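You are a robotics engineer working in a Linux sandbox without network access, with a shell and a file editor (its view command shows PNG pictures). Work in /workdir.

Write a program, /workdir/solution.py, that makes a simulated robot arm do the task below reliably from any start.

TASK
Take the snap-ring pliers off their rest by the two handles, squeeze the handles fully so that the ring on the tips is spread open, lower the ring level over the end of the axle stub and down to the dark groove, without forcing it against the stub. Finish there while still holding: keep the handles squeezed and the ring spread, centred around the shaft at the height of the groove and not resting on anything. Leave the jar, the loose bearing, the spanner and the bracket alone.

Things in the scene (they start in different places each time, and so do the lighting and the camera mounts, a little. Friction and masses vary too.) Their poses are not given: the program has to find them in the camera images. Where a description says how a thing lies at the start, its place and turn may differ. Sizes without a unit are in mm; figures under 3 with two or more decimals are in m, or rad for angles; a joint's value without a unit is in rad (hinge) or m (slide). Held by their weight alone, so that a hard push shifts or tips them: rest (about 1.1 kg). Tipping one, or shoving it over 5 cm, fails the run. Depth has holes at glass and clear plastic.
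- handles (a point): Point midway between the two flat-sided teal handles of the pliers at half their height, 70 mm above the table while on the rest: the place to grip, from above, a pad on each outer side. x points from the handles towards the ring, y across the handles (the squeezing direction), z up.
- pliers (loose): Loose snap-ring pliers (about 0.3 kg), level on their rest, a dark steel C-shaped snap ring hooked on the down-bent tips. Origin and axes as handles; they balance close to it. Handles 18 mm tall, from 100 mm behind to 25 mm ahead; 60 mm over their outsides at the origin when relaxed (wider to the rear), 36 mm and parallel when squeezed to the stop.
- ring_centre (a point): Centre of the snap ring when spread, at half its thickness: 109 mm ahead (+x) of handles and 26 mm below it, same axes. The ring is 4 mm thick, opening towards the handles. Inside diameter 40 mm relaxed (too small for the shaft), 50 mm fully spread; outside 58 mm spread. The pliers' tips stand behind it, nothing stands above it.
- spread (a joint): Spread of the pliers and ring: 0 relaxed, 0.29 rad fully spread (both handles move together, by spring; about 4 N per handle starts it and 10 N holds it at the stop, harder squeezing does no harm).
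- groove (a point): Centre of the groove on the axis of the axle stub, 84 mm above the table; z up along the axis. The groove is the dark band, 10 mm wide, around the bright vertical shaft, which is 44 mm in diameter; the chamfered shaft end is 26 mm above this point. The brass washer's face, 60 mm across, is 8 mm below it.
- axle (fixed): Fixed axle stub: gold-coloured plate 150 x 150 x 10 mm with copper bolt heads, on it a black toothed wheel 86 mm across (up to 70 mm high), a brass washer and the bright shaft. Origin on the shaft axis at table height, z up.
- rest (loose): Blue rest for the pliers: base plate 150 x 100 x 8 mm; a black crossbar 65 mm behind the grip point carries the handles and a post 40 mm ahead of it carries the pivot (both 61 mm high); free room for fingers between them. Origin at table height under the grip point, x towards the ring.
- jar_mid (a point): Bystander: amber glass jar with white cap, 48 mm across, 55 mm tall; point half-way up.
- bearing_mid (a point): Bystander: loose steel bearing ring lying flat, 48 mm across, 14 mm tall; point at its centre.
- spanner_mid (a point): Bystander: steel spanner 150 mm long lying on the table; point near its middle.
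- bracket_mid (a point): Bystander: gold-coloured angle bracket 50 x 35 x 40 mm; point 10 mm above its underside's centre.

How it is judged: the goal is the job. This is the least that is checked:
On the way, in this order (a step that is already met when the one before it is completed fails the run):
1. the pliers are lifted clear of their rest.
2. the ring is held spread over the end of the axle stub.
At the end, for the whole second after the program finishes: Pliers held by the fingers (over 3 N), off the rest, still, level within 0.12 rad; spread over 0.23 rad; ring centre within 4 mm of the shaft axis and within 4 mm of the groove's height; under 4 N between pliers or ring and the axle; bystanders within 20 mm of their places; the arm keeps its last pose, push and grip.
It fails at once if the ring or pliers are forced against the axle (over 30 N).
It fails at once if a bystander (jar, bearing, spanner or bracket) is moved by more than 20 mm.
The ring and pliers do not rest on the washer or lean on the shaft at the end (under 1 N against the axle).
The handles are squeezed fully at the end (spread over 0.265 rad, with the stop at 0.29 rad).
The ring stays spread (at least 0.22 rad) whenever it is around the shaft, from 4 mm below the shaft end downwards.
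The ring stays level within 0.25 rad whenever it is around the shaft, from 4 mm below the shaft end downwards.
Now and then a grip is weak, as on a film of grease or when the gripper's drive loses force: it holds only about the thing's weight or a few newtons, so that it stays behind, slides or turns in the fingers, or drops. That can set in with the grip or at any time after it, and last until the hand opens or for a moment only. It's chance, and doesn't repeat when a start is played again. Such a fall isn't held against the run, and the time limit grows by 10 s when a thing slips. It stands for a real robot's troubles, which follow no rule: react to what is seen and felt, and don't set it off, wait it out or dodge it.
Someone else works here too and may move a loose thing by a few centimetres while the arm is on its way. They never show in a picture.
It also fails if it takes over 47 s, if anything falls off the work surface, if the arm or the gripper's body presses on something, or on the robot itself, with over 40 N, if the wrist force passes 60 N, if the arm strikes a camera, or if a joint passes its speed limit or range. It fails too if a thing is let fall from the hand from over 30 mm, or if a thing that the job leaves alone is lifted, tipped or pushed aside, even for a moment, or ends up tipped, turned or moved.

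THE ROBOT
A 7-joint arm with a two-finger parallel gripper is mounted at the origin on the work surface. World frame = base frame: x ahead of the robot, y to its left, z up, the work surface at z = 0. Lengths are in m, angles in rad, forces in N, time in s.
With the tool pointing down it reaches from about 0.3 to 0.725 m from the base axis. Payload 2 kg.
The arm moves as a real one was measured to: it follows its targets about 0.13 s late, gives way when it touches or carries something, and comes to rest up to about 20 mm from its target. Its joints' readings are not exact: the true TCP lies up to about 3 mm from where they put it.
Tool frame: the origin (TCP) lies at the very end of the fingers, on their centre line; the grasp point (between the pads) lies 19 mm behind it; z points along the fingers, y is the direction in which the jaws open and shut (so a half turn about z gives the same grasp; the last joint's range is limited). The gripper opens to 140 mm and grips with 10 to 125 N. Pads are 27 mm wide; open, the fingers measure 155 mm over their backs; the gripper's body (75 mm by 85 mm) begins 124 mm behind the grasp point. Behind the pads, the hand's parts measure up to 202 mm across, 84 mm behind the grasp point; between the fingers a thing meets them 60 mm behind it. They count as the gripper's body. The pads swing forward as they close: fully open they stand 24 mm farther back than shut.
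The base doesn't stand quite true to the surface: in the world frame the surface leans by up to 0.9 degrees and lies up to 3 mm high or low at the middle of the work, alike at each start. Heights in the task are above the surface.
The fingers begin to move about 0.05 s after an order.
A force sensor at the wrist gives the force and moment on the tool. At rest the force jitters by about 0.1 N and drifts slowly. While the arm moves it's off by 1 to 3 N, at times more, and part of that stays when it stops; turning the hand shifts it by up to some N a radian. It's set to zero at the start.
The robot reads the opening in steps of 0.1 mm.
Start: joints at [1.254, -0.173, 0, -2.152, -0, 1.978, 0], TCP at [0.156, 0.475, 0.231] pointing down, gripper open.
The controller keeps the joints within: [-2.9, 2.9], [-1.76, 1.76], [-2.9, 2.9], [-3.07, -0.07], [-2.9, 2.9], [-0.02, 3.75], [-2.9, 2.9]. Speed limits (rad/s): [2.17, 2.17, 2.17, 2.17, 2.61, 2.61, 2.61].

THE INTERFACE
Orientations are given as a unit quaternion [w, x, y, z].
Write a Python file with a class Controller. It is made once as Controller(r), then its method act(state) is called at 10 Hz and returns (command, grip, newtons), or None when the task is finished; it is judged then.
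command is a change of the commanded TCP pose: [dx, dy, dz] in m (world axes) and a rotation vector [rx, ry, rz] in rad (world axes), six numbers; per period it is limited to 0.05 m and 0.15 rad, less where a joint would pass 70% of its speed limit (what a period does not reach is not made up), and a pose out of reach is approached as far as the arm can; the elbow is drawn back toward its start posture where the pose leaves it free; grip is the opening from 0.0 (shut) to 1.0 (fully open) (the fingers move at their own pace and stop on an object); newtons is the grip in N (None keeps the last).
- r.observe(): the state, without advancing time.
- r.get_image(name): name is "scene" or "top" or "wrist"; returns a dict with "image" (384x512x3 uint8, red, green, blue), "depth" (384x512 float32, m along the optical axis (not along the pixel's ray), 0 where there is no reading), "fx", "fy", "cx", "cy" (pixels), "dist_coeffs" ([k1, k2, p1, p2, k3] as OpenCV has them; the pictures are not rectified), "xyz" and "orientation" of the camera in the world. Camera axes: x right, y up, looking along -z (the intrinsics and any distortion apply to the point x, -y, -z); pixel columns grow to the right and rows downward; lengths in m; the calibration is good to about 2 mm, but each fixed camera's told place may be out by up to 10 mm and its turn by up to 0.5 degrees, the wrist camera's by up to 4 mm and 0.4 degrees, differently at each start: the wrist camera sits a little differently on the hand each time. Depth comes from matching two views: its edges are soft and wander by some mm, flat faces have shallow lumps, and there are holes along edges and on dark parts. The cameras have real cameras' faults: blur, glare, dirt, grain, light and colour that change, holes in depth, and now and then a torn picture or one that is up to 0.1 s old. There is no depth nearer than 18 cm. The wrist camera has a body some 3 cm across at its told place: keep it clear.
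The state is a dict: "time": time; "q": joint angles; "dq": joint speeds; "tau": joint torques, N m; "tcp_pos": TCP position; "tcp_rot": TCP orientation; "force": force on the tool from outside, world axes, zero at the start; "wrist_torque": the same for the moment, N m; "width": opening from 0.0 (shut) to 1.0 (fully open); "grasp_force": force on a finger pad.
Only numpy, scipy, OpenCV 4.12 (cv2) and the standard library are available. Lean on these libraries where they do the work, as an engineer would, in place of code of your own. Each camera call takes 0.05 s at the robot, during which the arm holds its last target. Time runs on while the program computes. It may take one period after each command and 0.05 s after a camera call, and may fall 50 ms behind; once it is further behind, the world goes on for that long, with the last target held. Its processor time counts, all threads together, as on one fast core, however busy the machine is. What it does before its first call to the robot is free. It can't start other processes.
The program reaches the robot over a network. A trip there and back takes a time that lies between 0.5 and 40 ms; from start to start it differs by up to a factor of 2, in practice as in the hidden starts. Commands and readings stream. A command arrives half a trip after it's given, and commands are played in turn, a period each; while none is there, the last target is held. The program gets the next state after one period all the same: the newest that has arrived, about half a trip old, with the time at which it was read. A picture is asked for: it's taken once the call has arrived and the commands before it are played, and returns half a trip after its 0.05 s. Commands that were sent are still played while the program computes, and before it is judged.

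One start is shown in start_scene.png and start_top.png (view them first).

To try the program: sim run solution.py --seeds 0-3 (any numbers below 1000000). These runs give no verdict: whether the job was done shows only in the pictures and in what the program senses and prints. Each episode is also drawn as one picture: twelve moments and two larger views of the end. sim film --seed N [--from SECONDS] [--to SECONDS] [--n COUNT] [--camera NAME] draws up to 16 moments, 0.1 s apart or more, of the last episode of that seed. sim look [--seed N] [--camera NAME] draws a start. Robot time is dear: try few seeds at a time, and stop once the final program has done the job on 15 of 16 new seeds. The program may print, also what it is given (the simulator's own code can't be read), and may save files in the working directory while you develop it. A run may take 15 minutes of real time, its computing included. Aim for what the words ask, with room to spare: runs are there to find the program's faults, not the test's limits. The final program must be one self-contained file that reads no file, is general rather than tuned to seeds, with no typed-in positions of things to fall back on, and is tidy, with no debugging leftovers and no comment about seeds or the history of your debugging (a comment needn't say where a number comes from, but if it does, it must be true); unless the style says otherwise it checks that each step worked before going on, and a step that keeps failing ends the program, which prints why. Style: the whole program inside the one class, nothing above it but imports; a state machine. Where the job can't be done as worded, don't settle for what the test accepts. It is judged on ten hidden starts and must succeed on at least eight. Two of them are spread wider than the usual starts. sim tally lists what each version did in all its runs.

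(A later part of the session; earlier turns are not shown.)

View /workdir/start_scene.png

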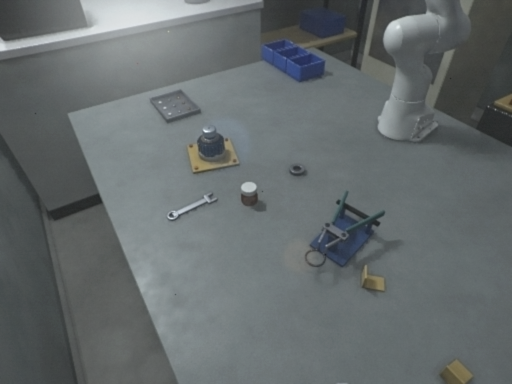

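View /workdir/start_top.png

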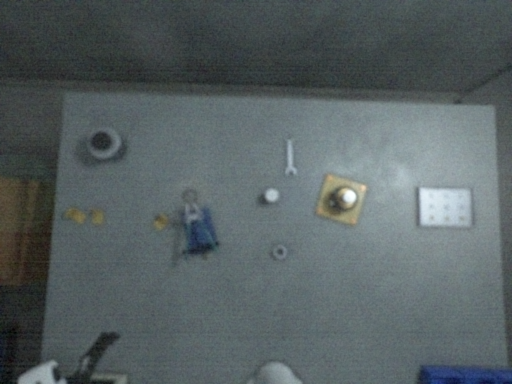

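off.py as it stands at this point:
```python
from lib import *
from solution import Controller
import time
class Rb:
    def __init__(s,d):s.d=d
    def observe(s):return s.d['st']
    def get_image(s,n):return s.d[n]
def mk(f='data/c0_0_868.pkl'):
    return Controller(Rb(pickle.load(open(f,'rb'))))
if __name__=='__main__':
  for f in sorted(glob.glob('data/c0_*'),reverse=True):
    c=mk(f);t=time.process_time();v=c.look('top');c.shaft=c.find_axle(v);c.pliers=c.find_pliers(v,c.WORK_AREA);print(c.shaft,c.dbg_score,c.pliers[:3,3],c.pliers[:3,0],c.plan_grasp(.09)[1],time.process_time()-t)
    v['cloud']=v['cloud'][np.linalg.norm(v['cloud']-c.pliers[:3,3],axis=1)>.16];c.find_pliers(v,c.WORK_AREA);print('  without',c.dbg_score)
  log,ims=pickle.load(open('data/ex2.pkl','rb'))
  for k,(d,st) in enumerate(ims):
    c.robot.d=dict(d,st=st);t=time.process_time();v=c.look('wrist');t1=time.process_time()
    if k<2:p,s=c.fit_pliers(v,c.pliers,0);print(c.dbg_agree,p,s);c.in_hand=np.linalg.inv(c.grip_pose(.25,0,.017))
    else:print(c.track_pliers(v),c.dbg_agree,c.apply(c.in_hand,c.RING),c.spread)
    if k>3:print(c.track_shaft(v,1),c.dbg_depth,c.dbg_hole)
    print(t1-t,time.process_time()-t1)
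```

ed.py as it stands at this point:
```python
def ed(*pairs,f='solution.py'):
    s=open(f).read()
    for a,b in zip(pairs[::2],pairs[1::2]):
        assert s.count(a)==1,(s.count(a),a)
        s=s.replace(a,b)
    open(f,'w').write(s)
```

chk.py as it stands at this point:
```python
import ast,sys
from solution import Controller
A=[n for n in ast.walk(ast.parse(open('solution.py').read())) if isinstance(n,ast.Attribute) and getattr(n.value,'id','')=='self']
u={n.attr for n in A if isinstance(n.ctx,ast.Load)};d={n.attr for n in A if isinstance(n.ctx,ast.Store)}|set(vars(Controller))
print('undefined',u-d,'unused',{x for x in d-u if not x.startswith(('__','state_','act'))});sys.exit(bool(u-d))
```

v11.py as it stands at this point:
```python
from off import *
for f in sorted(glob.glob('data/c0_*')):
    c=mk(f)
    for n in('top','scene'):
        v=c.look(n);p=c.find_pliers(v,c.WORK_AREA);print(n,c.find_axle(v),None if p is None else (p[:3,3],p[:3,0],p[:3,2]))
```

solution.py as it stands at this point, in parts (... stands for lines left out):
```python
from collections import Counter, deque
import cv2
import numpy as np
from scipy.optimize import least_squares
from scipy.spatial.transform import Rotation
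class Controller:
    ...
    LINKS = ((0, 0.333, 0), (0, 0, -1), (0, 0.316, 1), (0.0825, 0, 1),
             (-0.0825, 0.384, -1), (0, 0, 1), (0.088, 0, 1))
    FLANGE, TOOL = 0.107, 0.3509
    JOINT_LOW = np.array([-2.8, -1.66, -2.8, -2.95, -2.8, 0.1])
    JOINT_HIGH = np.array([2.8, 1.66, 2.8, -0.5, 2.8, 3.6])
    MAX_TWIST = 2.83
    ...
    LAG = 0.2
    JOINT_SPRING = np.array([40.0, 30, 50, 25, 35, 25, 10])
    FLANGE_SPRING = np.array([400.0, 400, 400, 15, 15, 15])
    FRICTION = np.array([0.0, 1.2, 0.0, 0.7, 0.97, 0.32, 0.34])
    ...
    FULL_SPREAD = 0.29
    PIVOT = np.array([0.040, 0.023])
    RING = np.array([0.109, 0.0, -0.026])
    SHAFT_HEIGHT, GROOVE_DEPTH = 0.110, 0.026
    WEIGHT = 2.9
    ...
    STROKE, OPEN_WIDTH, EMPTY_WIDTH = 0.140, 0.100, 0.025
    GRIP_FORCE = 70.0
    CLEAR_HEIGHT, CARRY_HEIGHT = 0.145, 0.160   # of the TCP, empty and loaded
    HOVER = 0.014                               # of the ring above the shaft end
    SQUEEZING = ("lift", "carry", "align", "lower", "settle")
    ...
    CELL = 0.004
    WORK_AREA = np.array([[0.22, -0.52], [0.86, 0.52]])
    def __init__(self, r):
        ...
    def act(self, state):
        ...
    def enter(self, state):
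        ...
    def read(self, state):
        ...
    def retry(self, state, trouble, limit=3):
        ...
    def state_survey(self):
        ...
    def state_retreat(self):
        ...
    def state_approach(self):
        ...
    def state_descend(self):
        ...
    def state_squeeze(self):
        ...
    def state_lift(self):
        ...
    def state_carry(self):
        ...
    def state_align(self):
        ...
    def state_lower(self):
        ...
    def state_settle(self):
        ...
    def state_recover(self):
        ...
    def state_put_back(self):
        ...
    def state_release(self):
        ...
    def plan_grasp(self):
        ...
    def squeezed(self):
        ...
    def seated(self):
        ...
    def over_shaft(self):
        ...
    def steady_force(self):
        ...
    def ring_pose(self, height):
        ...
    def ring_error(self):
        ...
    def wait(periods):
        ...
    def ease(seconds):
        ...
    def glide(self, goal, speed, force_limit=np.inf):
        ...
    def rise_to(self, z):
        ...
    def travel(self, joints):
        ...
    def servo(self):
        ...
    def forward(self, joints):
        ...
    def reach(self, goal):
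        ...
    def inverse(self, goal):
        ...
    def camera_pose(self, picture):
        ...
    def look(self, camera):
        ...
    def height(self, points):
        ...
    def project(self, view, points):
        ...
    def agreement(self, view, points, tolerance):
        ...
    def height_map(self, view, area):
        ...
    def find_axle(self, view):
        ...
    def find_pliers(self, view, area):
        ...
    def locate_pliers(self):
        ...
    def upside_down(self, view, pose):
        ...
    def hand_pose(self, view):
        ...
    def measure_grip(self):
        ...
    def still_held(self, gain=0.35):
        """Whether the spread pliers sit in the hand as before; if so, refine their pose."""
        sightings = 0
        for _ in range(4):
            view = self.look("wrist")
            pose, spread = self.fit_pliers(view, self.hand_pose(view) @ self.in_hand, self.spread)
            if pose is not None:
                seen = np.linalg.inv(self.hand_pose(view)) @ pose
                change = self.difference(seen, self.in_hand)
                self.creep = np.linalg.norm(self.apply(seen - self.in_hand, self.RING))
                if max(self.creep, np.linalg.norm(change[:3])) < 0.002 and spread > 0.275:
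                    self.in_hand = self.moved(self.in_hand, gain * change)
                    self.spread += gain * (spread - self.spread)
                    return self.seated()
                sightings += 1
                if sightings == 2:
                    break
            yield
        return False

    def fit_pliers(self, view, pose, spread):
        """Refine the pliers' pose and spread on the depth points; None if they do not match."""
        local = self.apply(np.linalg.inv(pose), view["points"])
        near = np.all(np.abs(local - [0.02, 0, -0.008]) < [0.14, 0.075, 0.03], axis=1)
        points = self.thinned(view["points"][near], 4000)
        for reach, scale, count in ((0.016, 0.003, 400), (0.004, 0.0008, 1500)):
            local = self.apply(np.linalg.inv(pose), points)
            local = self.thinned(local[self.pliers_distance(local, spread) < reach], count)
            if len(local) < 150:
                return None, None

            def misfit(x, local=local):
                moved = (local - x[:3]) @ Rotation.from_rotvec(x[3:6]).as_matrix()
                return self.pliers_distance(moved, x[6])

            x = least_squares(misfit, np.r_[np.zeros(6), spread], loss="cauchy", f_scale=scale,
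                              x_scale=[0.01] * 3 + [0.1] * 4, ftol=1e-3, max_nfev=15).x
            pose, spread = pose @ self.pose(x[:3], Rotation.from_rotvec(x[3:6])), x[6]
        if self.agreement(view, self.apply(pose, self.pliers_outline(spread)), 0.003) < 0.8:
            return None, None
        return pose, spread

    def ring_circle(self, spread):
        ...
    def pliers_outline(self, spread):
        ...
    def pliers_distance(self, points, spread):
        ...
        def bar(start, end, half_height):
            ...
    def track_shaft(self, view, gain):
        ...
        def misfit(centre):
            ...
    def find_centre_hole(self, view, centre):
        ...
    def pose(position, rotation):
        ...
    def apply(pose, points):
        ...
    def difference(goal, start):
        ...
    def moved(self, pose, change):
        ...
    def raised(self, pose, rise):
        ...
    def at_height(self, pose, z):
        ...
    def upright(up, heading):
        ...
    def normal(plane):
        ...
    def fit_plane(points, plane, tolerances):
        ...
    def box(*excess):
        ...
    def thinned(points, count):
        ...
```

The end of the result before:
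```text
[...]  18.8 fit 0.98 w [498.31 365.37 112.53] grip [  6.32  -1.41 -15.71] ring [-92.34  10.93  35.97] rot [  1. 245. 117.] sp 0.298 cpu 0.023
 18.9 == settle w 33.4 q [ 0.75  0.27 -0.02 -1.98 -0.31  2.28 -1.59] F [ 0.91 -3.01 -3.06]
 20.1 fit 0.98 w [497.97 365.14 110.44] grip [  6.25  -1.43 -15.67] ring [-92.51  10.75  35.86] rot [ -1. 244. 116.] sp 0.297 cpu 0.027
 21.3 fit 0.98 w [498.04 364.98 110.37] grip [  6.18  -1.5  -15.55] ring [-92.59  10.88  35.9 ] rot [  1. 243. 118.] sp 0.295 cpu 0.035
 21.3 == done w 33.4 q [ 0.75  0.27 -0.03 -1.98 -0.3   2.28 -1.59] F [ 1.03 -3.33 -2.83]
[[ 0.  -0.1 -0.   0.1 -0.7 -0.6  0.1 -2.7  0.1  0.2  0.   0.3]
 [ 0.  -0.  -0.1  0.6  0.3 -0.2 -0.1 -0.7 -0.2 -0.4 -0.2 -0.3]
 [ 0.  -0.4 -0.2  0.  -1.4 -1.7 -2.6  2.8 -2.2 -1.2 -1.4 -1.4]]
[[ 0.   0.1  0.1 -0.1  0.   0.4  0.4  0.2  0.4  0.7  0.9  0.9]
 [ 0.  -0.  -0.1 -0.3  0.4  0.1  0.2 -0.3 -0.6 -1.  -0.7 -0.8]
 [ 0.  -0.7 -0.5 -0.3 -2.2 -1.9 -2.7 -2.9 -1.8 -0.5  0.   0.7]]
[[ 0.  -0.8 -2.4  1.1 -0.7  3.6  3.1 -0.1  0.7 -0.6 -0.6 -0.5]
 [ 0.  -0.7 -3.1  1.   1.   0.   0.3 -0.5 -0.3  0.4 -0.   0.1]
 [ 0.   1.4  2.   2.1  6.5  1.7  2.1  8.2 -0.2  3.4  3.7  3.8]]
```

```bash
cd /workdir; export OMP_NUM_THREADS=1; cat > v12.py <<'E'
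from off import *
O=[]
for s in(0,1,2,3,4,5,6,7,8,9,10,11,15,16,17,18):
    L,V=load(s);c=mk();t0=[l[0]['time'] for l in L if l[1]=='lower'][0];o=[]
    for d,st in V:
        if st['time']<t0-.2:continue
        c.robot.d=dict(d,st=st);c.shaft=L[-1][6];v=c.look('wrist');p,sp=c.fit_pliers(v,c.hand_pose(v)@L[-1][5],.3)
        o.append(np.r_[c.apply(np.linalg.inv(c.hand_pose(v))@p,c.RING)*1e3,sp])
    o=np.array(o);o[:,:3]-=o[0,:3].copy();O+=list(o)
print(np.min(O,0),np.max(O,0))
E
python3 v12.py; python3 - <<'E'
from ed import ed
ed('''        points = self.thinned(view["points"][near], 4000)
''','''        points = view["points"][near]
        offset = points - self.shaft
        on_shaft = (np.hypot(offset[:, 0], offset[:, 1]) < 0.0235) & (offset[:, 2] < 0.003)
        points = self.thinned(points[~on_shaft], 4000)
''')
E
python3 v12.py; awk 'length>100{print FILENAME":"FNR": "$0}' solution.py; sed -n 1,470p solution.py
```

```text
[-0.4798 -0.4459 -0.2369  0.2892] [0.1492 0.489  0.5074 0.3064]
[-0.1986 -0.2911 -0.1828  0.2959] [0.1877 0.2821 0.3085 0.3075]
solution.py:180:             self.target = self.moved(start, np.r_[-0.001 * min(step + 1, 5) * start[:3, 2], 0, 0, 0])
solution.py:276:             return self.retry("align" if self.over_shaft() else "lift", "pliers shifted in the hand")
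solution.py:332:         return abs(x) < 0.012 and -0.035 < z < -0.006 and -0.05 < lean < 0.45 and self.spread > 0.275
solution.py:390:         seconds = max(np.abs(joints - start).max() / 0.95, distance / (0.2 if self.holding else 0.4))
solution.py:552:         ridges = cv2.GaussianBlur(ridges / np.maximum(cv2.dilate(ridges, window), 0.014), (0, 0), 0.7)
solution.py:679:         bridge = [[x, y, 0.008] for x in (0.036, 0.04, 0.044) for y in np.arange(0.002, 0.03, 0.004)]
from collections import Counter, deque

import cv2
import numpy as np
from scipy.optimize import least_squares
from scipy.spatial.transform import Rotation


class Controller:
    """Holds a snap ring, spread on its pliers, around the groove of an axle stub.

    The pliers are gripped with the wrist camera on the ring's side, so that ring and shaft
    show in the same picture and calibration errors drop out of their relative position.

    States: survey > approach > descend > squeeze > lift > carry > align > lower > settle > done;
    after a slip recover > put_back > release > descend; retreat if the arm blocks the view.
    Each state is a generator that yields once per period and returns the next state's name.
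    Poses are 4x4 matrices; units are m, rad, N and s.
    """

    # Arm: modified Denavit-Hartenberg rows (a, d, alpha in quarter turns) and joint ranges.
    LINKS = ((0, 0.333, 0), (0, 0, -1), (0, 0.316, 1), (0.0825, 0, 1),
             (-0.0825, 0.384, -1), (0, 0, 1), (0.088, 0, 1))
    FLANGE, TOOL = 0.107, 0.3509
    JOINT_LOW = np.array([-2.8, -1.66, -2.8, -2.95, -2.8, 0.1])
    JOINT_HIGH = np.array([2.8, 1.66, 2.8, -0.5, 2.8, 3.6])
    MAX_TWIST = 2.83
    # The springs that pull the arm to its target, and the joint friction to make up for.
    LAG = 0.2
    JOINT_SPRING = np.array([40.0, 30, 50, 25, 35, 25, 10])
    FLANGE_SPRING = np.array([400.0, 400, 400, 15, 15, 15])
    FRICTION = np.array([0.0, 1.2, 0.0, 0.7, 0.97, 0.32, 0.34])

    # Things.
    FULL_SPREAD = 0.29
    PIVOT = np.array([0.040, 0.023])
    RING = np.array([0.109, 0.0, -0.026])
    SHAFT_HEIGHT, GROOVE_DEPTH = 0.110, 0.026
    WEIGHT = 2.9

    # Handling.
    STROKE, OPEN_WIDTH, EMPTY_WIDTH = 0.140, 0.100, 0.025
    GRIP_FORCE = 70.0
    CLEAR_HEIGHT, CARRY_HEIGHT = 0.145, 0.160   # of the TCP, empty and loaded
    HOVER = 0.014                               # of the ring above the shaft end
    SQUEEZING = ("lift", "carry", "align", "lower", "settle")

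    # Height maps: cell size and the corners of the area searched.
    CELL = 0.004
    WORK_AREA = np.array([[0.22, -0.52], [0.86, 0.52]])

    def __init__(self, r):
        self.robot = r
        self.rays = {}
        self.tries = Counter()
        self.forces = deque(maxlen=5)
        self.read(r.observe())
        self.start_joints = self.q
        self.view = None
        self.mount = np.linalg.inv(self.tcp) @ self.camera_pose(r.get_image("wrist"))

        self.target = self.tcp.copy()       # where the states want the TCP
        self.aim = self.tcp.copy()          # the target, turned by `skew` to spare the last joint
        self.skew = 0.0
        self.expected = self.tcp.copy()     # the aim after the arm's lag
        self.commanded = self.tcp.copy()    # the aim plus compensation, as sent
        self.integral = np.zeros(6)
        self.direction = np.zeros(7)
        self.last_time = self.now
        self.coasting = False               # feedback off: friction holds the arm still
        self.opening = self.STROKE
        self.holding = False

        self.up = np.array([0.0, 0.0, 1.0])
        self.table = np.zeros(3)            # z = table . (x, y, 1)
        self.pliers = None                  # pose in the world while lying
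        self.in_hand = None                 # pose in the tool frame while held
        self.spread = 0.0
        self.creep = 0.0                    # of the ring in the hand, at the last look
        self.slips = 0                      # during the present grip
        self.shaft = None                   # centre of the shaft's end face
        self.heading = 0.0                  # of the pliers at the axle
        self.free_force = np.zeros(3)
        self.enter("survey")

    # ------------------------------------------------------------------ state machine

    def act(self, state):
        self.read(state)
        self.forces.append(np.array(state["force"]))
        if self.state in self.SQUEEZING and not self.squeezed() \
                or self.state == "put_back" and self.width < self.EMPTY_WIDTH:
            self.enter("recover")
        while self.state != "done":
            try:
                next(self.steps)
                return self.servo(), self.opening / self.STROKE, self.GRIP_FORCE
            except StopIteration as result:
                self.enter(result.value)
        return None

    def enter(self, state):
        self.state = state
        self.coasting = False
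        self.steps = None if state == "done" else getattr(self, "state_" + state)()

    def read(self, state):
        self.sensed = state
        self.now = state["time"]
        self.q = np.array(state["q"])
        self.width = state["width"] * self.STROKE
        self.tcp = self.pose(state["tcp_pos"], Rotation.from_quat(np.roll(state["tcp_rot"], -1)))

    def retry(self, state, trouble, limit=3):
        """The state to go on with after a failed step, or the end if it keeps failing."""
        self.tries[trouble] += 1
        if self.tries[trouble] > limit:
            print(f"{self.now:.1f} s: giving up: {trouble}")
            return "done"
        print(f"{self.now:.1f} s: {trouble}; next: {state}")
        return state

    def state_survey(self):
        """Find the pliers and the axle roughly with the fixed cameras."""
        for camera in ("top", "top", "scene"):
            view = self.look(camera)
            yield
            if self.shaft is None:
                self.shaft = self.find_axle(view)
            self.pliers = self.find_pliers(view, self.WORK_AREA)
            if self.shaft is not None and self.pliers is not None:
                return "approach"
        return self.retry("retreat", "axle not found" if self.shaft is None else "pliers not found")

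    def state_retreat(self):
        """Take the arm out of the fixed cameras' view."""
        yield from self.travel(np.r_[self.start_joints[:6], self.q[6] / 2])
        return "survey"

    def state_approach(self):
        """Bring the wrist camera over the pliers."""
        grasp = self.plan_grasp()
        joints = None if grasp is None else self.reach(self.at_height(grasp, self.CLEAR_HEIGHT))
        if joints is None:
            return self.retry("survey", "pliers out of reach")
        yield from self.travel(joints)
        yield from self.wait(3)
        return "descend"

    def state_descend(self):
        """Lower the open fingers round the handles, looking again at every stop."""
        self.opening = self.OPEN_WIDTH
        for _ in range(7):
            if not (yield from self.locate_pliers()):
                yield from self.rise_to(self.CLEAR_HEIGHT)
                return self.retry("survey", "no upright pliers under the hand")
            grasp = self.plan_grasp()
            if grasp is None or np.abs(self.inverse(grasp) - self.q)[6] > 0.8 \
                    or np.linalg.norm((grasp - self.tcp)[:2, 3]) > 0.06:
                yield from self.rise_to(self.CLEAR_HEIGHT)
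                return self.retry("approach", "pliers lie elsewhere")
            error = self.difference(grasp, self.tcp) + [0, 0, 0, 0, 0, self.skew]
            aside, turn = np.linalg.norm(error[:2]), np.linalg.norm(error[3:])
            if aside < 0.003 and abs(error[2]) < 0.003 and turn < 0.04:
                return "squeeze"
            if aside > 0.007 or turn > 0.1 or error[2] < -0.05:
                grasp = self.raised(grasp, 0.035)
                yield from self.rise_to(grasp[2, 3])
            if not (yield from self.glide(grasp, 0.07, force_limit=9.0)):
                yield from self.rise_to(self.tcp[2, 3] + 0.04)
                return self.retry("descend", "fingers met something")
            yield from self.wait(3)
        return self.retry("descend", "fingers not in place round the handles", 1)

    def state_squeeze(self):
        """Close gently, then firmly; the hand draws back as the pads swing forward."""
        start = self.aim
        for step in range(8):
            self.opening = 0.080 - 0.008 * step
            self.target = self.moved(start, np.r_[-0.001 * min(step + 1, 5) * start[:3, 2], 0, 0, 0])
            yield
        self.opening, self.coasting = 0.0, True
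        yield from self.wait(3)
        self.in_hand = np.linalg.inv(self.tcp) @ self.pliers
        if (yield from self.measure_grip()) and self.squeezed() and self.seated():
            self.slips = 0
            return "lift"
        return self.retry("release", "handles not squeezed properly", 4)

    def state_lift(self):
        """Lift just clear, see that the pliers came along, then go up to carrying height."""
        self.holding = True
        for height in (self.tcp[2, 3] + 0.012, self.CARRY_HEIGHT):
            yield from self.rise_to(height)
            yield from self.wait(2)
            if not (yield from self.still_held()):
                return "recover"
        return "carry"

    def state_carry(self):
        """Take the ring over the axle, with a heading that unwinds the last joint."""
        for turn in (1.0, 0.6, 1.4):
            self.heading = np.arctan2(self.shaft[1], self.shaft[0]) + np.copysign(turn, self.q[6])
            joints = self.reach(self.ring_pose(0.042))
            if joints is not None:
                yield from self.travel(joints)
                yield from self.wait(3)
                return "align"
        return self.retry("put_back", "axle out of reach", 1)

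    def state_align(self):
        """Centre the ring just above the shaft end."""
        for _ in range(8):
            if not (yield from self.still_held()):
                return "recover"
            seen = self.track_shaft(self.view, 1.0)
            yield
            if not seen:
                continue
            aside, height, tilt = self.ring_error()
            if aside < 0.001 and abs(height - self.HOVER) < 0.003 and tilt < 0.04:
                self.free_force = self.steady_force()
                return "lower"
            if not (yield from self.glide(self.ring_pose(self.HOVER), 0.025, force_limit=8.0)):
                return "recover"
            yield from self.wait(4)
        return self.retry("lift", "ring not centred over the shaft", 2)

    def state_lower(self):
        """Slide the ring down to the groove, watching the grip and feeling for contact."""
        pace = np.convolve(np.ones(27), np.ones(4))
        for step, share in enumerate(np.cumsum(pace) / pace.sum()):
            if step % 5 == 4:
                if not (yield from self.still_held(gain=0.1)):
                    return "recover"
                self.track_shaft(self.view, np.array([0.3, 0.3, 0.0]))
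            if np.linalg.norm(self.forces[-1] - self.free_force) > 4.0:
                self.target = self.tcp
                return self.retry("align", "ring touched the axle")
            self.target = self.ring_pose(self.HOVER - share * (self.HOVER + self.GROOVE_DEPTH))
            yield
        return "settle"

    def state_settle(self):
        """Trim the ring's place, let the arm come to rest and confirm the result."""
        for _ in range(6):
            self.coasting = False
            self.target = self.ring_pose(-self.GROOVE_DEPTH)
            yield from self.wait(7)
            self.coasting = True
            yield from self.wait(4)
            if not (yield from self.still_held()):
                return "recover"
            if not self.track_shaft(self.view, 0.7):
                continue
            aside, height, tilt = self.ring_error()
            high = height + self.GROOVE_DEPTH
            push = np.linalg.norm(self.steady_force() - self.free_force)
            if aside < 0.0012 and abs(high) < 0.0015 and tilt < 0.05 and push < 1.0 \
                    and self.creep < 0.001:
                print(f"{self.now:.1f} s: ring at the groove: {aside * 1e3:.1f} mm aside, "
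                      f"{high * 1e3:+.1f} mm high, tilt {tilt:.3f} rad, "
                      f"spread {self.spread:.2f} rad, force {push:.1f} N")
                return "done"
        return self.retry("align", "ring not free and at rest at the groove", 1)

    def state_recover(self):
        """After a slip: go on once if the grip is still good, else take the pliers afresh."""
        self.target = self.aim
        self.slips += 1
        seen = yield from self.measure_grip()
        if self.width < self.EMPTY_WIDTH:
            self.pliers = self.tcp @ self.in_hand
            return self.retry("release", "pliers left the hand")
        if seen and self.squeezed() and self.seated() and self.slips == 1:
            return self.retry("align" if self.over_shaft() else "lift", "pliers shifted in the hand")
        return self.retry("put_back", "grip does not hold")

    def state_put_back(self):
        """Set the pliers down where they were picked up, feeling for the support."""
        if self.over_shaft() and self.ring_error()[1] < self.HOVER / 2:
            if not (yield from self.glide(self.ring_pose(self.HOVER), 0.04, force_limit=12.0)):
                return self.retry("put_back", "ring stuck on the shaft", 1)
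        place = self.pliers @ np.linalg.inv(self.in_hand)
        if place[2, 2] > -0.7 or self.reach(place) is None:
            place = self.plan_grasp()
        if np.linalg.norm((place - self.tcp)[:2, 3]) > 0.02:
            yield from self.rise_to(self.CARRY_HEIGHT)
            joints = self.reach(self.at_height(place, self.CARRY_HEIGHT))
            if joints is None:
                return self.retry("done", "no way back to the rest", 0)
            yield from self.travel(joints)
        free = True
        for height, speed, limit in ((0.015, 0.09, 8.0), (-0.06, 0.025, 5.0)):
            if free and self.tcp[2, 3] > place[2, 3] + height:
                free = yield from self.glide(self.raised(place, height), speed, limit)
        return self.retry("done", "nothing under the pliers", 0) if free else "release"

    def state_release(self):
        """Let the handles spring open gently and clear the fingers."""
        self.holding = False
        for opening in np.linspace(self.width, self.OPEN_WIDTH, 7)[1:]:
            self.opening = opening
            yield
        yield from self.wait(2)
        if self.width < self.OPEN_WIDTH - 0.01:
            return self.retry("release", "hand does not open")
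        return "descend"

    # ------------------------------------------------------------------ goals and checks

    def plan_grasp(self):
        """The TCP pose for gripping the lying pliers, or None if they are out of reach.

        The hand leans back over the handles so that its camera sees the whole ring.
        """
        depth = np.clip(self.height(self.pliers[:3, 3]) - 0.003, 0.008, 0.021)
        for lean in (0.25, 0.12, 0.0):
            turn = Rotation.from_euler("y", np.pi - lean)
            grasp = self.pliers @ self.pose(turn.apply([0, 0, depth]), turn)
            if self.reach(grasp) is not None:
                return grasp
        return None

    def squeezed(self):
        return self.EMPTY_WIDTH < self.width < 0.040 and self.sensed["grasp_force"] > 25

    def seated(self):
        """Whether the handles lie fully between the pads, with the ring spread and in view."""
        x, _, z = self.in_hand[:3, 3]
        lean = self.in_hand[2, 0]
        return abs(x) < 0.012 and -0.035 < z < -0.006 and -0.05 < lean < 0.45 and self.spread > 0.275

    def over_shaft(self):
        return self.ring_error()[0] < 0.01

    def steady_force(self):
        return np.median(self.forces, axis=0)

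    def ring_pose(self, height):
        """The TCP pose that holds the ring level on the axis, that high above the shaft end."""
        pliers = self.pose(np.zeros(3), self.upright(self.up, self.heading))
        pliers[:3, 3] = self.shaft + height * self.up - pliers[:3, :3] @ self.RING
        return pliers @ np.linalg.inv(self.in_hand)

    def ring_error(self):
        """The ring's distance from the axis, height above the shaft end and tilt."""
        pliers = self.tcp @ self.in_hand
        offset = self.apply(pliers, self.RING) - self.shaft
        height = offset @ self.up
        tilt = np.arccos(np.clip(pliers[:3, 2] @ self.up, -1, 1))
        return np.linalg.norm(offset - height * self.up), height, tilt

    # ------------------------------------------------------------------ motion

    @staticmethod
    def wait(periods):
        for _ in range(periods):
            yield

    @staticmethod
    def ease(seconds):
        """Progress from 0 to 1, one value per period, starting and ending softly."""
        share = np.linspace(0, 1, max(2, int(np.ceil(seconds * 10))) + 1)[1:]
        return share * share * (3 - 2 * share)

    def glide(self, goal, speed, force_limit=np.inf):
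        """Move the target along a straight line; stop and return False on meeting a force."""
        start, way = self.target, self.difference(goal, self.target)
        seconds = max(np.linalg.norm(way[:3]) / speed, np.linalg.norm(way[3:]) / 0.5)
        force = self.steady_force()
        for share in self.ease(seconds + 0.2):
            if np.linalg.norm(self.forces[-1] - force) > force_limit:
                self.target = self.tcp
                return False
            self.target = self.moved(start, way * share)
            yield
        return True

    def rise_to(self, z):
        if z > self.target[2, 3] + 0.005:
            yield from self.glide(self.at_height(self.target, z), 0.11)

    def travel(self, joints):
        """Move the target along a line in joint space, which turns the wrist the right way."""
        start = self.inverse(self.aim)
        if start is None:
            start = self.q
        distance = np.linalg.norm((self.forward(joints)[0] - self.aim)[:3, 3])
        seconds = max(np.abs(joints - start).max() / 0.95, distance / (0.2 if self.holding else 0.4))
        for share in self.ease(seconds + 0.4):
            self.target = self.forward(start + (joints - start) * share)[0]
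            yield

    def servo(self):
        """The command that makes the soft, sticky arm follow the target."""
        _, jacobian, flange = self.forward(self.q)
        to_joints = np.linalg.pinv(jacobian)

        # Heading is given up where it would take the last joint near its stop.
        twist = self.q[6] + to_joints[6] @ self.difference(self.target, self.tcp)
        excess = twist - np.clip(twist, -self.MAX_TWIST, self.MAX_TWIST)
        self.skew = excess / max(-to_joints[6, 5], 0.7)
        aim = self.moved(self.target, np.array([0, 0, 0, 0, 0, self.skew]))

        share = 1 - np.exp((self.last_time - self.now) / self.LAG)
        self.expected = self.moved(self.expected, share * self.difference(self.aim, self.expected))
        velocity = self.difference(self.aim, self.expected) / self.LAG
        advance = self.difference(aim, self.aim)
        self.aim, self.last_time = aim, self.now

        if self.coasting:
            offset, self.direction = np.zeros(6), np.zeros(7)
        else:
            bound = np.repeat([0.004, 0.015], 3)
            error = np.clip(self.difference(self.expected, self.tcp), -bound, bound)
            if np.all(np.abs(velocity) < 20 * bound):
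                self.integral += np.repeat([0.3, 0.1], 3) * error
                self.integral = np.clip(self.integral, -6 * bound, 6 * bound)
            damping = 0.03 * (velocity - jacobian @ self.sensed["dq"])
            offset = 0.3 * error + np.clip(damping, -bound, bound)
            # Each joint stays loaded against its friction until it has to turn the other way.
            to_go = to_joints @ (error + 4.5 * advance)
            self.direction = np.clip(1.2 * self.direction + to_go / 0.003, -1, 1)

        torque = self.FRICTION * self.direction + jacobian[2] * self.WEIGHT * self.holding
        spring = np.diag(self.JOINT_SPRING) + flange.T * self.FLANGE_SPRING @ flange
        offset += self.integral + jacobian @ np.linalg.solve(spring, torque)
        command = self.difference(self.moved(aim, offset), self.commanded)
        joint_step = np.abs(to_joints @ command).max()
        command /= max(1, np.linalg.norm(command[:3]) / 0.048,
                       np.linalg.norm(command[3:]) / 0.148, joint_step / 0.148)
        self.commanded = self.moved(self.commanded, command)
        return command

    def forward(self, joints):
        """TCP pose, and the Jacobians at the TCP and at the flange."""
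        frame, frames = np.eye(4), []
        for (a, d, sa), angle in zip(self.LINKS, joints):
            c, s, ca = np.cos(angle), np.sin(angle), 1 - abs(sa)
            frame = frame @ np.array([[c, -s, 0, a], [s * ca, c * ca, -sa, -sa * d],
                                      [s * sa, c * sa, ca, ca * d], [0, 0, 0, 1]])
            frames.append(frame)
        axes, origins = np.array(frames)[:, :3, 2], np.array(frames)[:, :3, 3]
        tip, flange = (origins[-1] + length * axes[-1] for length in (self.TOOL, self.FLANGE))
        frame[:3, 3] = tip
        return frame, *(np.vstack([np.cross(axes, p - origins).T, axes.T]) for p in (tip, flange))

    def reach(self, goal):
        """Joints for a TCP pose that leave room to their limits (the servo minds the last one)."""
        joints = self.inverse(goal)
        if joints is None or np.any((joints[:6] < self.JOINT_LOW) | (joints[:6] > self.JOINT_HIGH)):
            return None
        return joints

    def inverse(self, goal):
        """Joints for a TCP pose with the elbow upright, or None if there are none."""
        free = [0, 1, 3, 4, 5, 6]
        azimuth = np.arctan2(goal[1, 3], goal[0, 3])
        twist = azimuth - np.arctan2(goal[1, 0], goal[0, 0])
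        joints = np.array([azimuth, 0.1, 0.0, -2.1, 0.0, 2.3, twist])
        for _ in range(25):
            pose, jacobian, _ = self.forward(joints)
            error = self.difference(goal, pose)
            if np.abs(error).max() < 1e-5:
                # Near a half turn, the wrist stays on the side it is wound to.
                middle = 0.05 * self.q[6]
                joints[6] = (joints[6] - middle + np.pi) % (2 * np.pi) - np.pi + middle
                return joints
            joints[free] += np.clip(np.linalg.pinv(jacobian[:, free]) @ error, -0.4, 0.4)
```

```bash
cd /workdir; python3 - <<'E'
from ed import ed
ed('''        start = self.aim
        for step''','''        start, back = self.aim, np.r_[-self.aim[:3, 2], 0, 0, 0]
        for step''',"np.r_[-0.001 * min(step + 1, 5) * start[:3, 2], 0, 0, 0]","0.001 * min(step + 1, 5) * back",
'''            return self.retry("align" if self.over_shaft() else "lift", "pliers shifted in the hand")''','''            resume = "align" if self.over_shaft() else "lift"
            return self.retry(resume, "pliers shifted in the hand")''',
'''        return abs(x) < 0.012 and -0.035 < z < -0.006 and -0.05 < lean < 0.45 and self.spread > 0.275''','''        between_pads = abs(x) < 0.012 and -0.035 < z < -0.006
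        return between_pads and -0.05 < lean < 0.45 and self.spread > self.MIN_SPREAD''',
'''                if max(self.creep, np.linalg.norm(change[:3])) < 0.002 and spread > 0.275:''','''                shift = max(self.creep, np.linalg.norm(change[:3]))
                if shift < 0.002 and spread > self.MIN_SPREAD:''',
"    FULL_SPREAD = 0.29\n","    FULL_SPREAD, MIN_SPREAD = 0.29, 0.275\n",
'''        seconds = max(np.abs(joints - start).max() / 0.95, distance / (0.2 if self.holding else 0.4))''','''        speed = 0.2 if self.holding else 0.4
        seconds = max(np.abs(joints - start).max() / 0.95, distance / speed)''',
'''        ridges = cv2.GaussianBlur(ridges / np.maximum(cv2.dilate(ridges, window), 0.014), (0, 0), 0.7)''','''        ridges /= np.maximum(cv2.dilate(ridges, window), 0.014)
        ridges = cv2.GaussianBlur(ridges, (0, 0), 0.7)''',
''' for y in np.arange(0.002, 0.03, 0.004)]''','''
                  for y in np.arange(0.002, 0.03, 0.004)]''')
E
python3 chk.py && python3 v11.py >/dev/null && sim run solution.py --seeds 100-107 | grep -v -e printed
```

```text
undefined set() unused set()
seed 100: ran (19.91 s, 0.05 s of it while the program computed)
  peaks (forces smoothed over 0.04 s; joint_speed as a share of its limit): {'wrist_N': 3.96, 'joint_speed': 0.45}
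    18.6 s: ring at the groove: 0.1 mm aside, -0.3 mm high, tilt 0.001 rad, spread 0.30 rad, force 0.4 N
seed 101: ran (19.54 s, 0.1 s of it while the program computed)
  peaks (forces smoothed over 0.04 s; joint_speed as a share of its limit): {'wrist_N': 4.01, 'joint_speed': 0.31}
    18.2 s: ring at the groove: 0.7 mm aside, -0.6 mm high, tilt 0.002 rad, spread 0.30 rad, force 0.4 N
seed 102: ran (20.22 s, 0.12 s of it while the program computed)
  peaks (forces smoothed over 0.04 s; joint_speed as a share of its limit): {'wrist_N': 3.99, 'joint_speed': 0.42}
    18.9 s: ring at the groove: 0.7 mm aside, -0.5 mm high, tilt 0.002 rad, spread 0.30 rad, force 0.3 N
seed 103: ran (19.82 s, 0.1 s of it while the program computed)
  peaks (forces smoothed over 0.04 s; joint_speed as a share of its limit): {'wrist_N': 3.89, 'joint_speed': 0.29}
    18.5 s: ring at the groove: 0.3 mm aside, -0.5 mm high, tilt 0.002 rad, spread 0.30 rad, force 0.3 N
seed 104: ran (20.06 s, 0.05 s of it while the program computed)
  peaks (forces smoothed over 0.04 s; joint_speed as a share of its limit): {'wrist_N': 3.92, 'joint_speed': 0.46}
    18.7 s: ring at the groove: 0.4 mm aside, -0.4 mm high, tilt 0.001 rad, spread 0.30 rad, force 0.1 N
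seed 105: ran (20.46 s, 0.06 s of it while the program computed)
  peaks (forces smoothed over 0.04 s; joint_speed as a share of its limit): {'wrist_N': 3.92, 'joint_speed': 0.46}
    19.1 s: ring at the groove: 0.1 mm aside, -0.1 mm high, tilt 0.001 rad, spread 0.30 rad, force 0.4 N
seed 106: ran (19.14 s, 0.11 s of it while the program computed)
  peaks (forces smoothed over 0.04 s; joint_speed as a share of its limit): {'wrist_N': 4.01, 'joint_speed': 0.32}
    17.8 s: ring at the groove: 0.9 mm aside, -0.2 mm high, tilt 0.001 rad, spread 0.30 rad, force 0.3 N
seed 107: ran (21.78 s, 0.1 s of it while the program computed)
  peaks (forces smoothed over 0.04 s; joint_speed as a share of its limit): {'wrist_N': 4.31, 'joint_speed': 0.45}
    20.5 s: ring at the groove: 0.1 mm aside, -0.3 mm high, tilt 0.002 rad, spread 0.30 rad, force 0.5 N
seed 100 drawn, picture: /workdir/pics/film_42_100.png
seed 101 drawn, picture: /workdir/pics/film_42_101.png
seed 102 drawn, picture: /workdir/pics/film_42_102.png
seed 103 drawn, picture: /workdir/pics/film_42_103.png
seed 104 drawn, picture: /workdir/pics/film_42_104.png
seed 105 drawn, picture: /workdir/pics/film_42_105.png
seed 106 drawn, picture: /workdir/pics/film_42_106.png
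seed 107 drawn, picture: /workdir/pics/film_42_107.png
8 run
```

```bash
cd /workdir; sim run solution.py --seeds 108-115 | grep -v -e printed -e drawn; sim tally; python3 - <<'E'
import cv2,glob,numpy as np
T=[]
for s in range(100,116):
    I=cv2.imread(glob.glob(f'pics/film_*_{s}.png')[0]);a=cv2.resize(I[675:905,160:370],(315,345),interpolation=2);b=cv2.resize(I[790:1080,700:1100],(315,228));T.append(np.vstack([a,b]))
T+=[T[0]*0]*2
cv2.imwrite('a.png',np.vstack([np.hstack(T[i:i+6]) for i in(0,6,12)]))
E
```

View /workdir/a.png

```text
seed 108: ran (20.0 s, 0.11 s of it while the program computed)
  peaks (forces smoothed over 0.04 s; joint_speed as a share of its limit): {'wrist_N': 3.95, 'joint_speed': 0.46}
    18.7 s: ring at the groove: 0.2 mm aside, -0.4 mm high, tilt 0.001 rad, spread 0.30 rad, force 0.2 N
seed 109: ran (22.34 s, 0.1 s of it while the program computed)
  peaks (forces smoothed over 0.04 s; joint_speed as a share of its limit): {'wrist_N': 4.01, 'joint_speed': 0.34}
    21.0 s: ring at the groove: 0.3 mm aside, -0.3 mm high, tilt 0.000 rad, spread 0.30 rad, force 0.3 N
seed 110: ran (20.15 s, 0.12 s of it while the program computed)
  peaks (forces smoothed over 0.04 s; joint_speed as a share of its limit): {'wrist_N': 3.91, 'joint_speed': 0.34}
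    18.8 s: ring at the groove: 0.3 mm aside, -0.4 mm high, tilt 0.001 rad, spread 0.30 rad, force 0.3 N
seed 111: ran (20.51 s, 0.12 s of it while the program computed)
  peaks (forces smoothed over 0.04 s; joint_speed as a share of its limit): {'wrist_N': 3.82, 'joint_speed': 0.42}
    19.2 s: ring at the groove: 0.4 mm aside, -0.5 mm high, tilt 0.001 rad, spread 0.30 rad, force 0.2 N
seed 112: ran (20.98 s)
  peaks (forces smoothed over 0.04 s; joint_speed as a share of its limit): {'wrist_N': 3.98, 'joint_speed': 0.44}
    19.7 s: ring at the groove: 0.2 mm aside, -0.5 mm high, tilt 0.002 rad, spread 0.30 rad, force 0.2 N
seed 113: ran (21.51 s)
  peaks (forces smoothed over 0.04 s; joint_speed as a share of its limit): {'wrist_N': 3.9, 'joint_speed': 0.39}
    20.2 s: ring at the groove: 0.3 mm aside, -0.4 mm high, tilt 0.001 rad, spread 0.30 rad, force 0.2 N
seed 114: ran (19.47 s, 0.05 s of it while the program computed)
  peaks (forces smoothed over 0.04 s; joint_speed as a share of its limit): {'wrist_N': 4.03, 'joint_speed': 0.31}
    18.2 s: ring at the groove: 0.2 mm aside, -0.2 mm high, tilt 0.001 rad, spread 0.30 rad, force 0.3 N
seed 115: ran (20.12 s, 0.1 s of it while the program computed)
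  peaks (forces smoothed over 0.04 s; joint_speed as a share of its limit): {'wrist_N': 3.82, 'joint_speed': 0.34}
    18.8 s: ring at the groove: 0.2 mm aside, -0.2 mm high, tilt 0.001 rad, spread 0.30 rad, force 0.4 N
8 run
versions 1-3: 6 runs
version 4, dev.py: 2 runs, on seeds 12-13; peak wrist force 5 N, highest fall 0 mm, largest shift of a thing to be left alone 0 mm
version 5, dev.py: 3 runs, on seeds 18-20; peak wrist force 5 N, highest fall 0 mm, largest shift of a thing to be left alone 0 mm
version 6, dev.py: 1 runs, on seeds 18; peak wrist force 6 N, highest fall 0 mm, largest shift of a thing to be left alone 0 mm
version 7, dev.py: 6 runs, on seeds 0-5; peak wrist force 0 N, highest fall 0 mm, largest shift of a thing to be left alone 0 mm
version 8, dev.py: 4 runs, on seeds 0-3; peak wrist force 6 N, highest fall 0 mm, largest shift of a thing to be left alone 0 mm
version 9, dev.py: 6 runs, on seeds 4-9; peak wrist force 8 N, highest fall 0 mm, largest shift of a thing to be left alone 0 mm
version 10, dev.py: 1 runs, on seeds 10; peak wrist force 13 N, highest fall 38 mm, largest shift of a thing to be left alone 0 mm
version 11, dev.py: 1 runs, on seeds 15; peak wrist force 7 N, highest fall 44 mm, largest shift of a thing to be left alone 0 mm
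version 12, dev.py: 1 runs, on seeds 11; peak wrist force 7 N, highest fall 0 mm, largest shift of a thing to be left alone 0 mm
version 13, dev.py: 1 runs, on seeds 18; peak wrist force 4 N, highest fall 0 mm, largest shift of a thing to be left alone 0 mm
version 14, dev.py: 2 runs, on seeds 16-17; peak wrist force 4 N, highest fall 0 mm, largest shift of a thing to be left alone 0 mm
version 15, solution.py as it stands: 16 runs, on seeds 100-115; peak wrist force 4 N, highest fall 0 mm, largest shift of a thing to be left alone 0 mm
```

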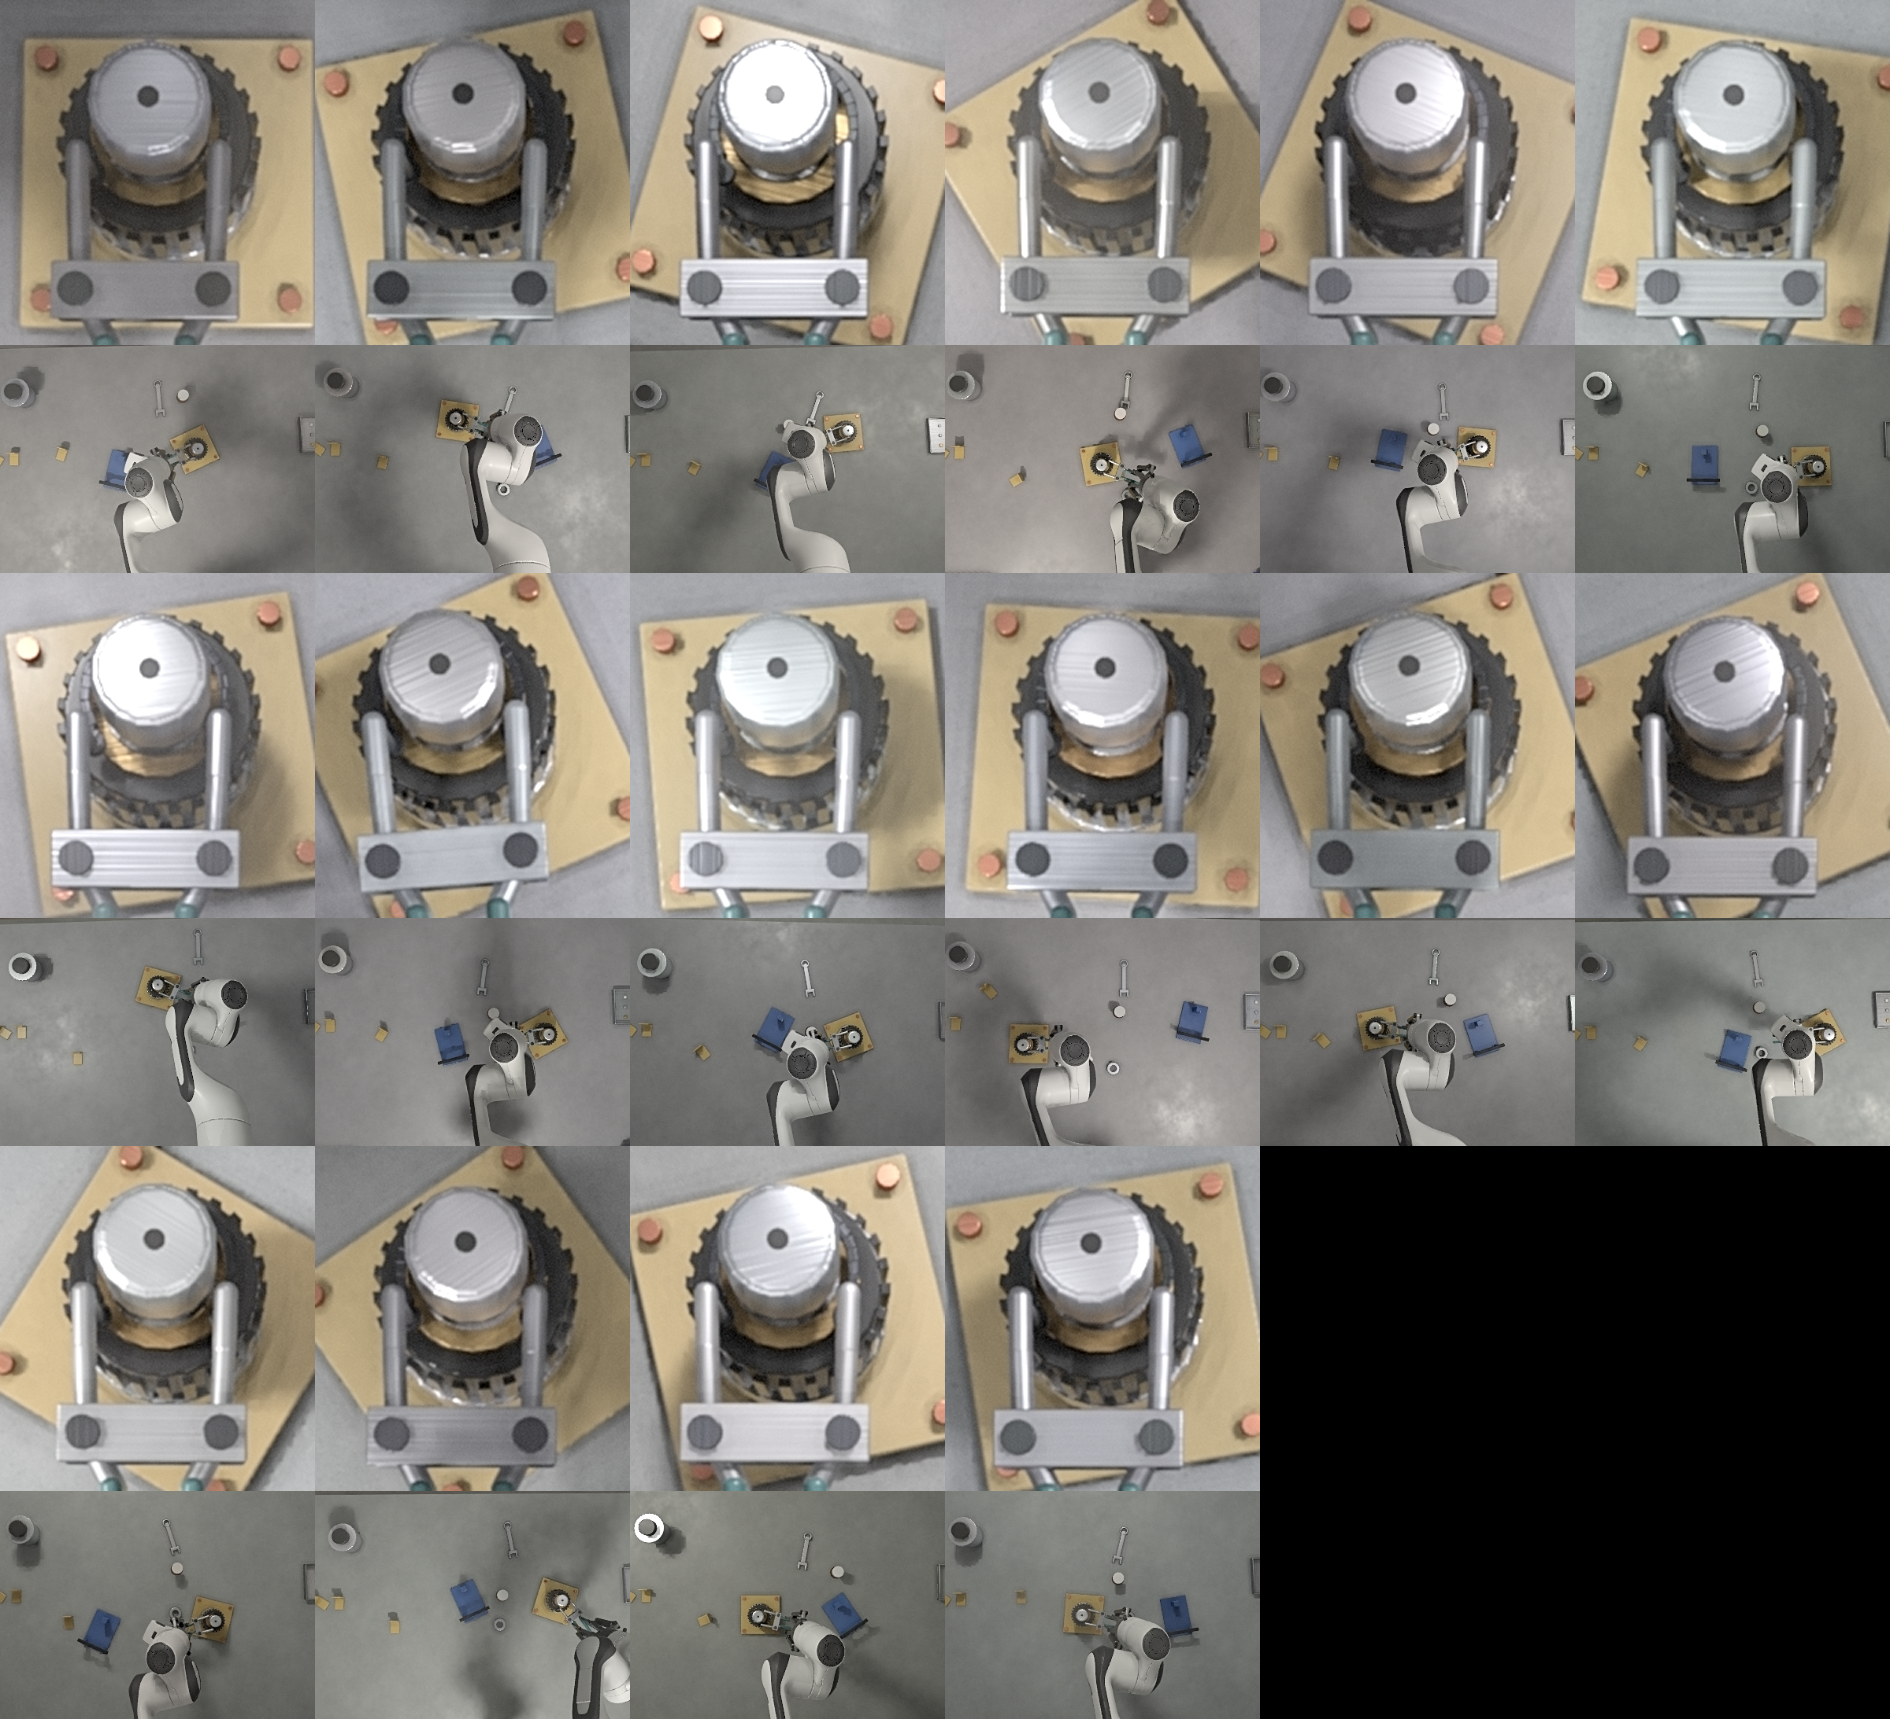

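```bash
cd /workdir; grep -n -i -E 'dbg|seed|debug|open\(|pickle' solution.py; wc -l solution.py; OMP_NUM_THREADS=1 python3 - <<'E'
from off import *
c=mk();rng=np.random.default_rng(0);bad=[];b2=[]
for i in range(500):
    x,y,h=rng.uniform([.38,-.38,-1],[.66,.38,1]);c.pliers=c.pose([x,y,.07],R.from_euler('z',h));g=c.plan_grasp()
    if g is None or c.reach(c.at_height(g,.145)) is None:bad.append((x,y,h));continue
    c.in_hand=np.linalg.inv(g)@c.pliers;c.shaft=np.r_[rng.uniform([.38,-.4],[.7,.4]),.11];sg=np.sign(c.reach(g)[6])
    for t in(1,.6,1.4):
        c.heading=np.arctan2(c.shaft[1],c.shaft[0])+sg*t
        if c.reach(c.ring_pose(.042)) is not None:break
    if c.reach(c.ring_pose(-.026)) is None:b2.append(c.shaft)
print(len(bad),np.array(bad),len(b2),np.array(b2))
E
rm -rf data
```

```text
821 solution.py
0 [] 0 []
```

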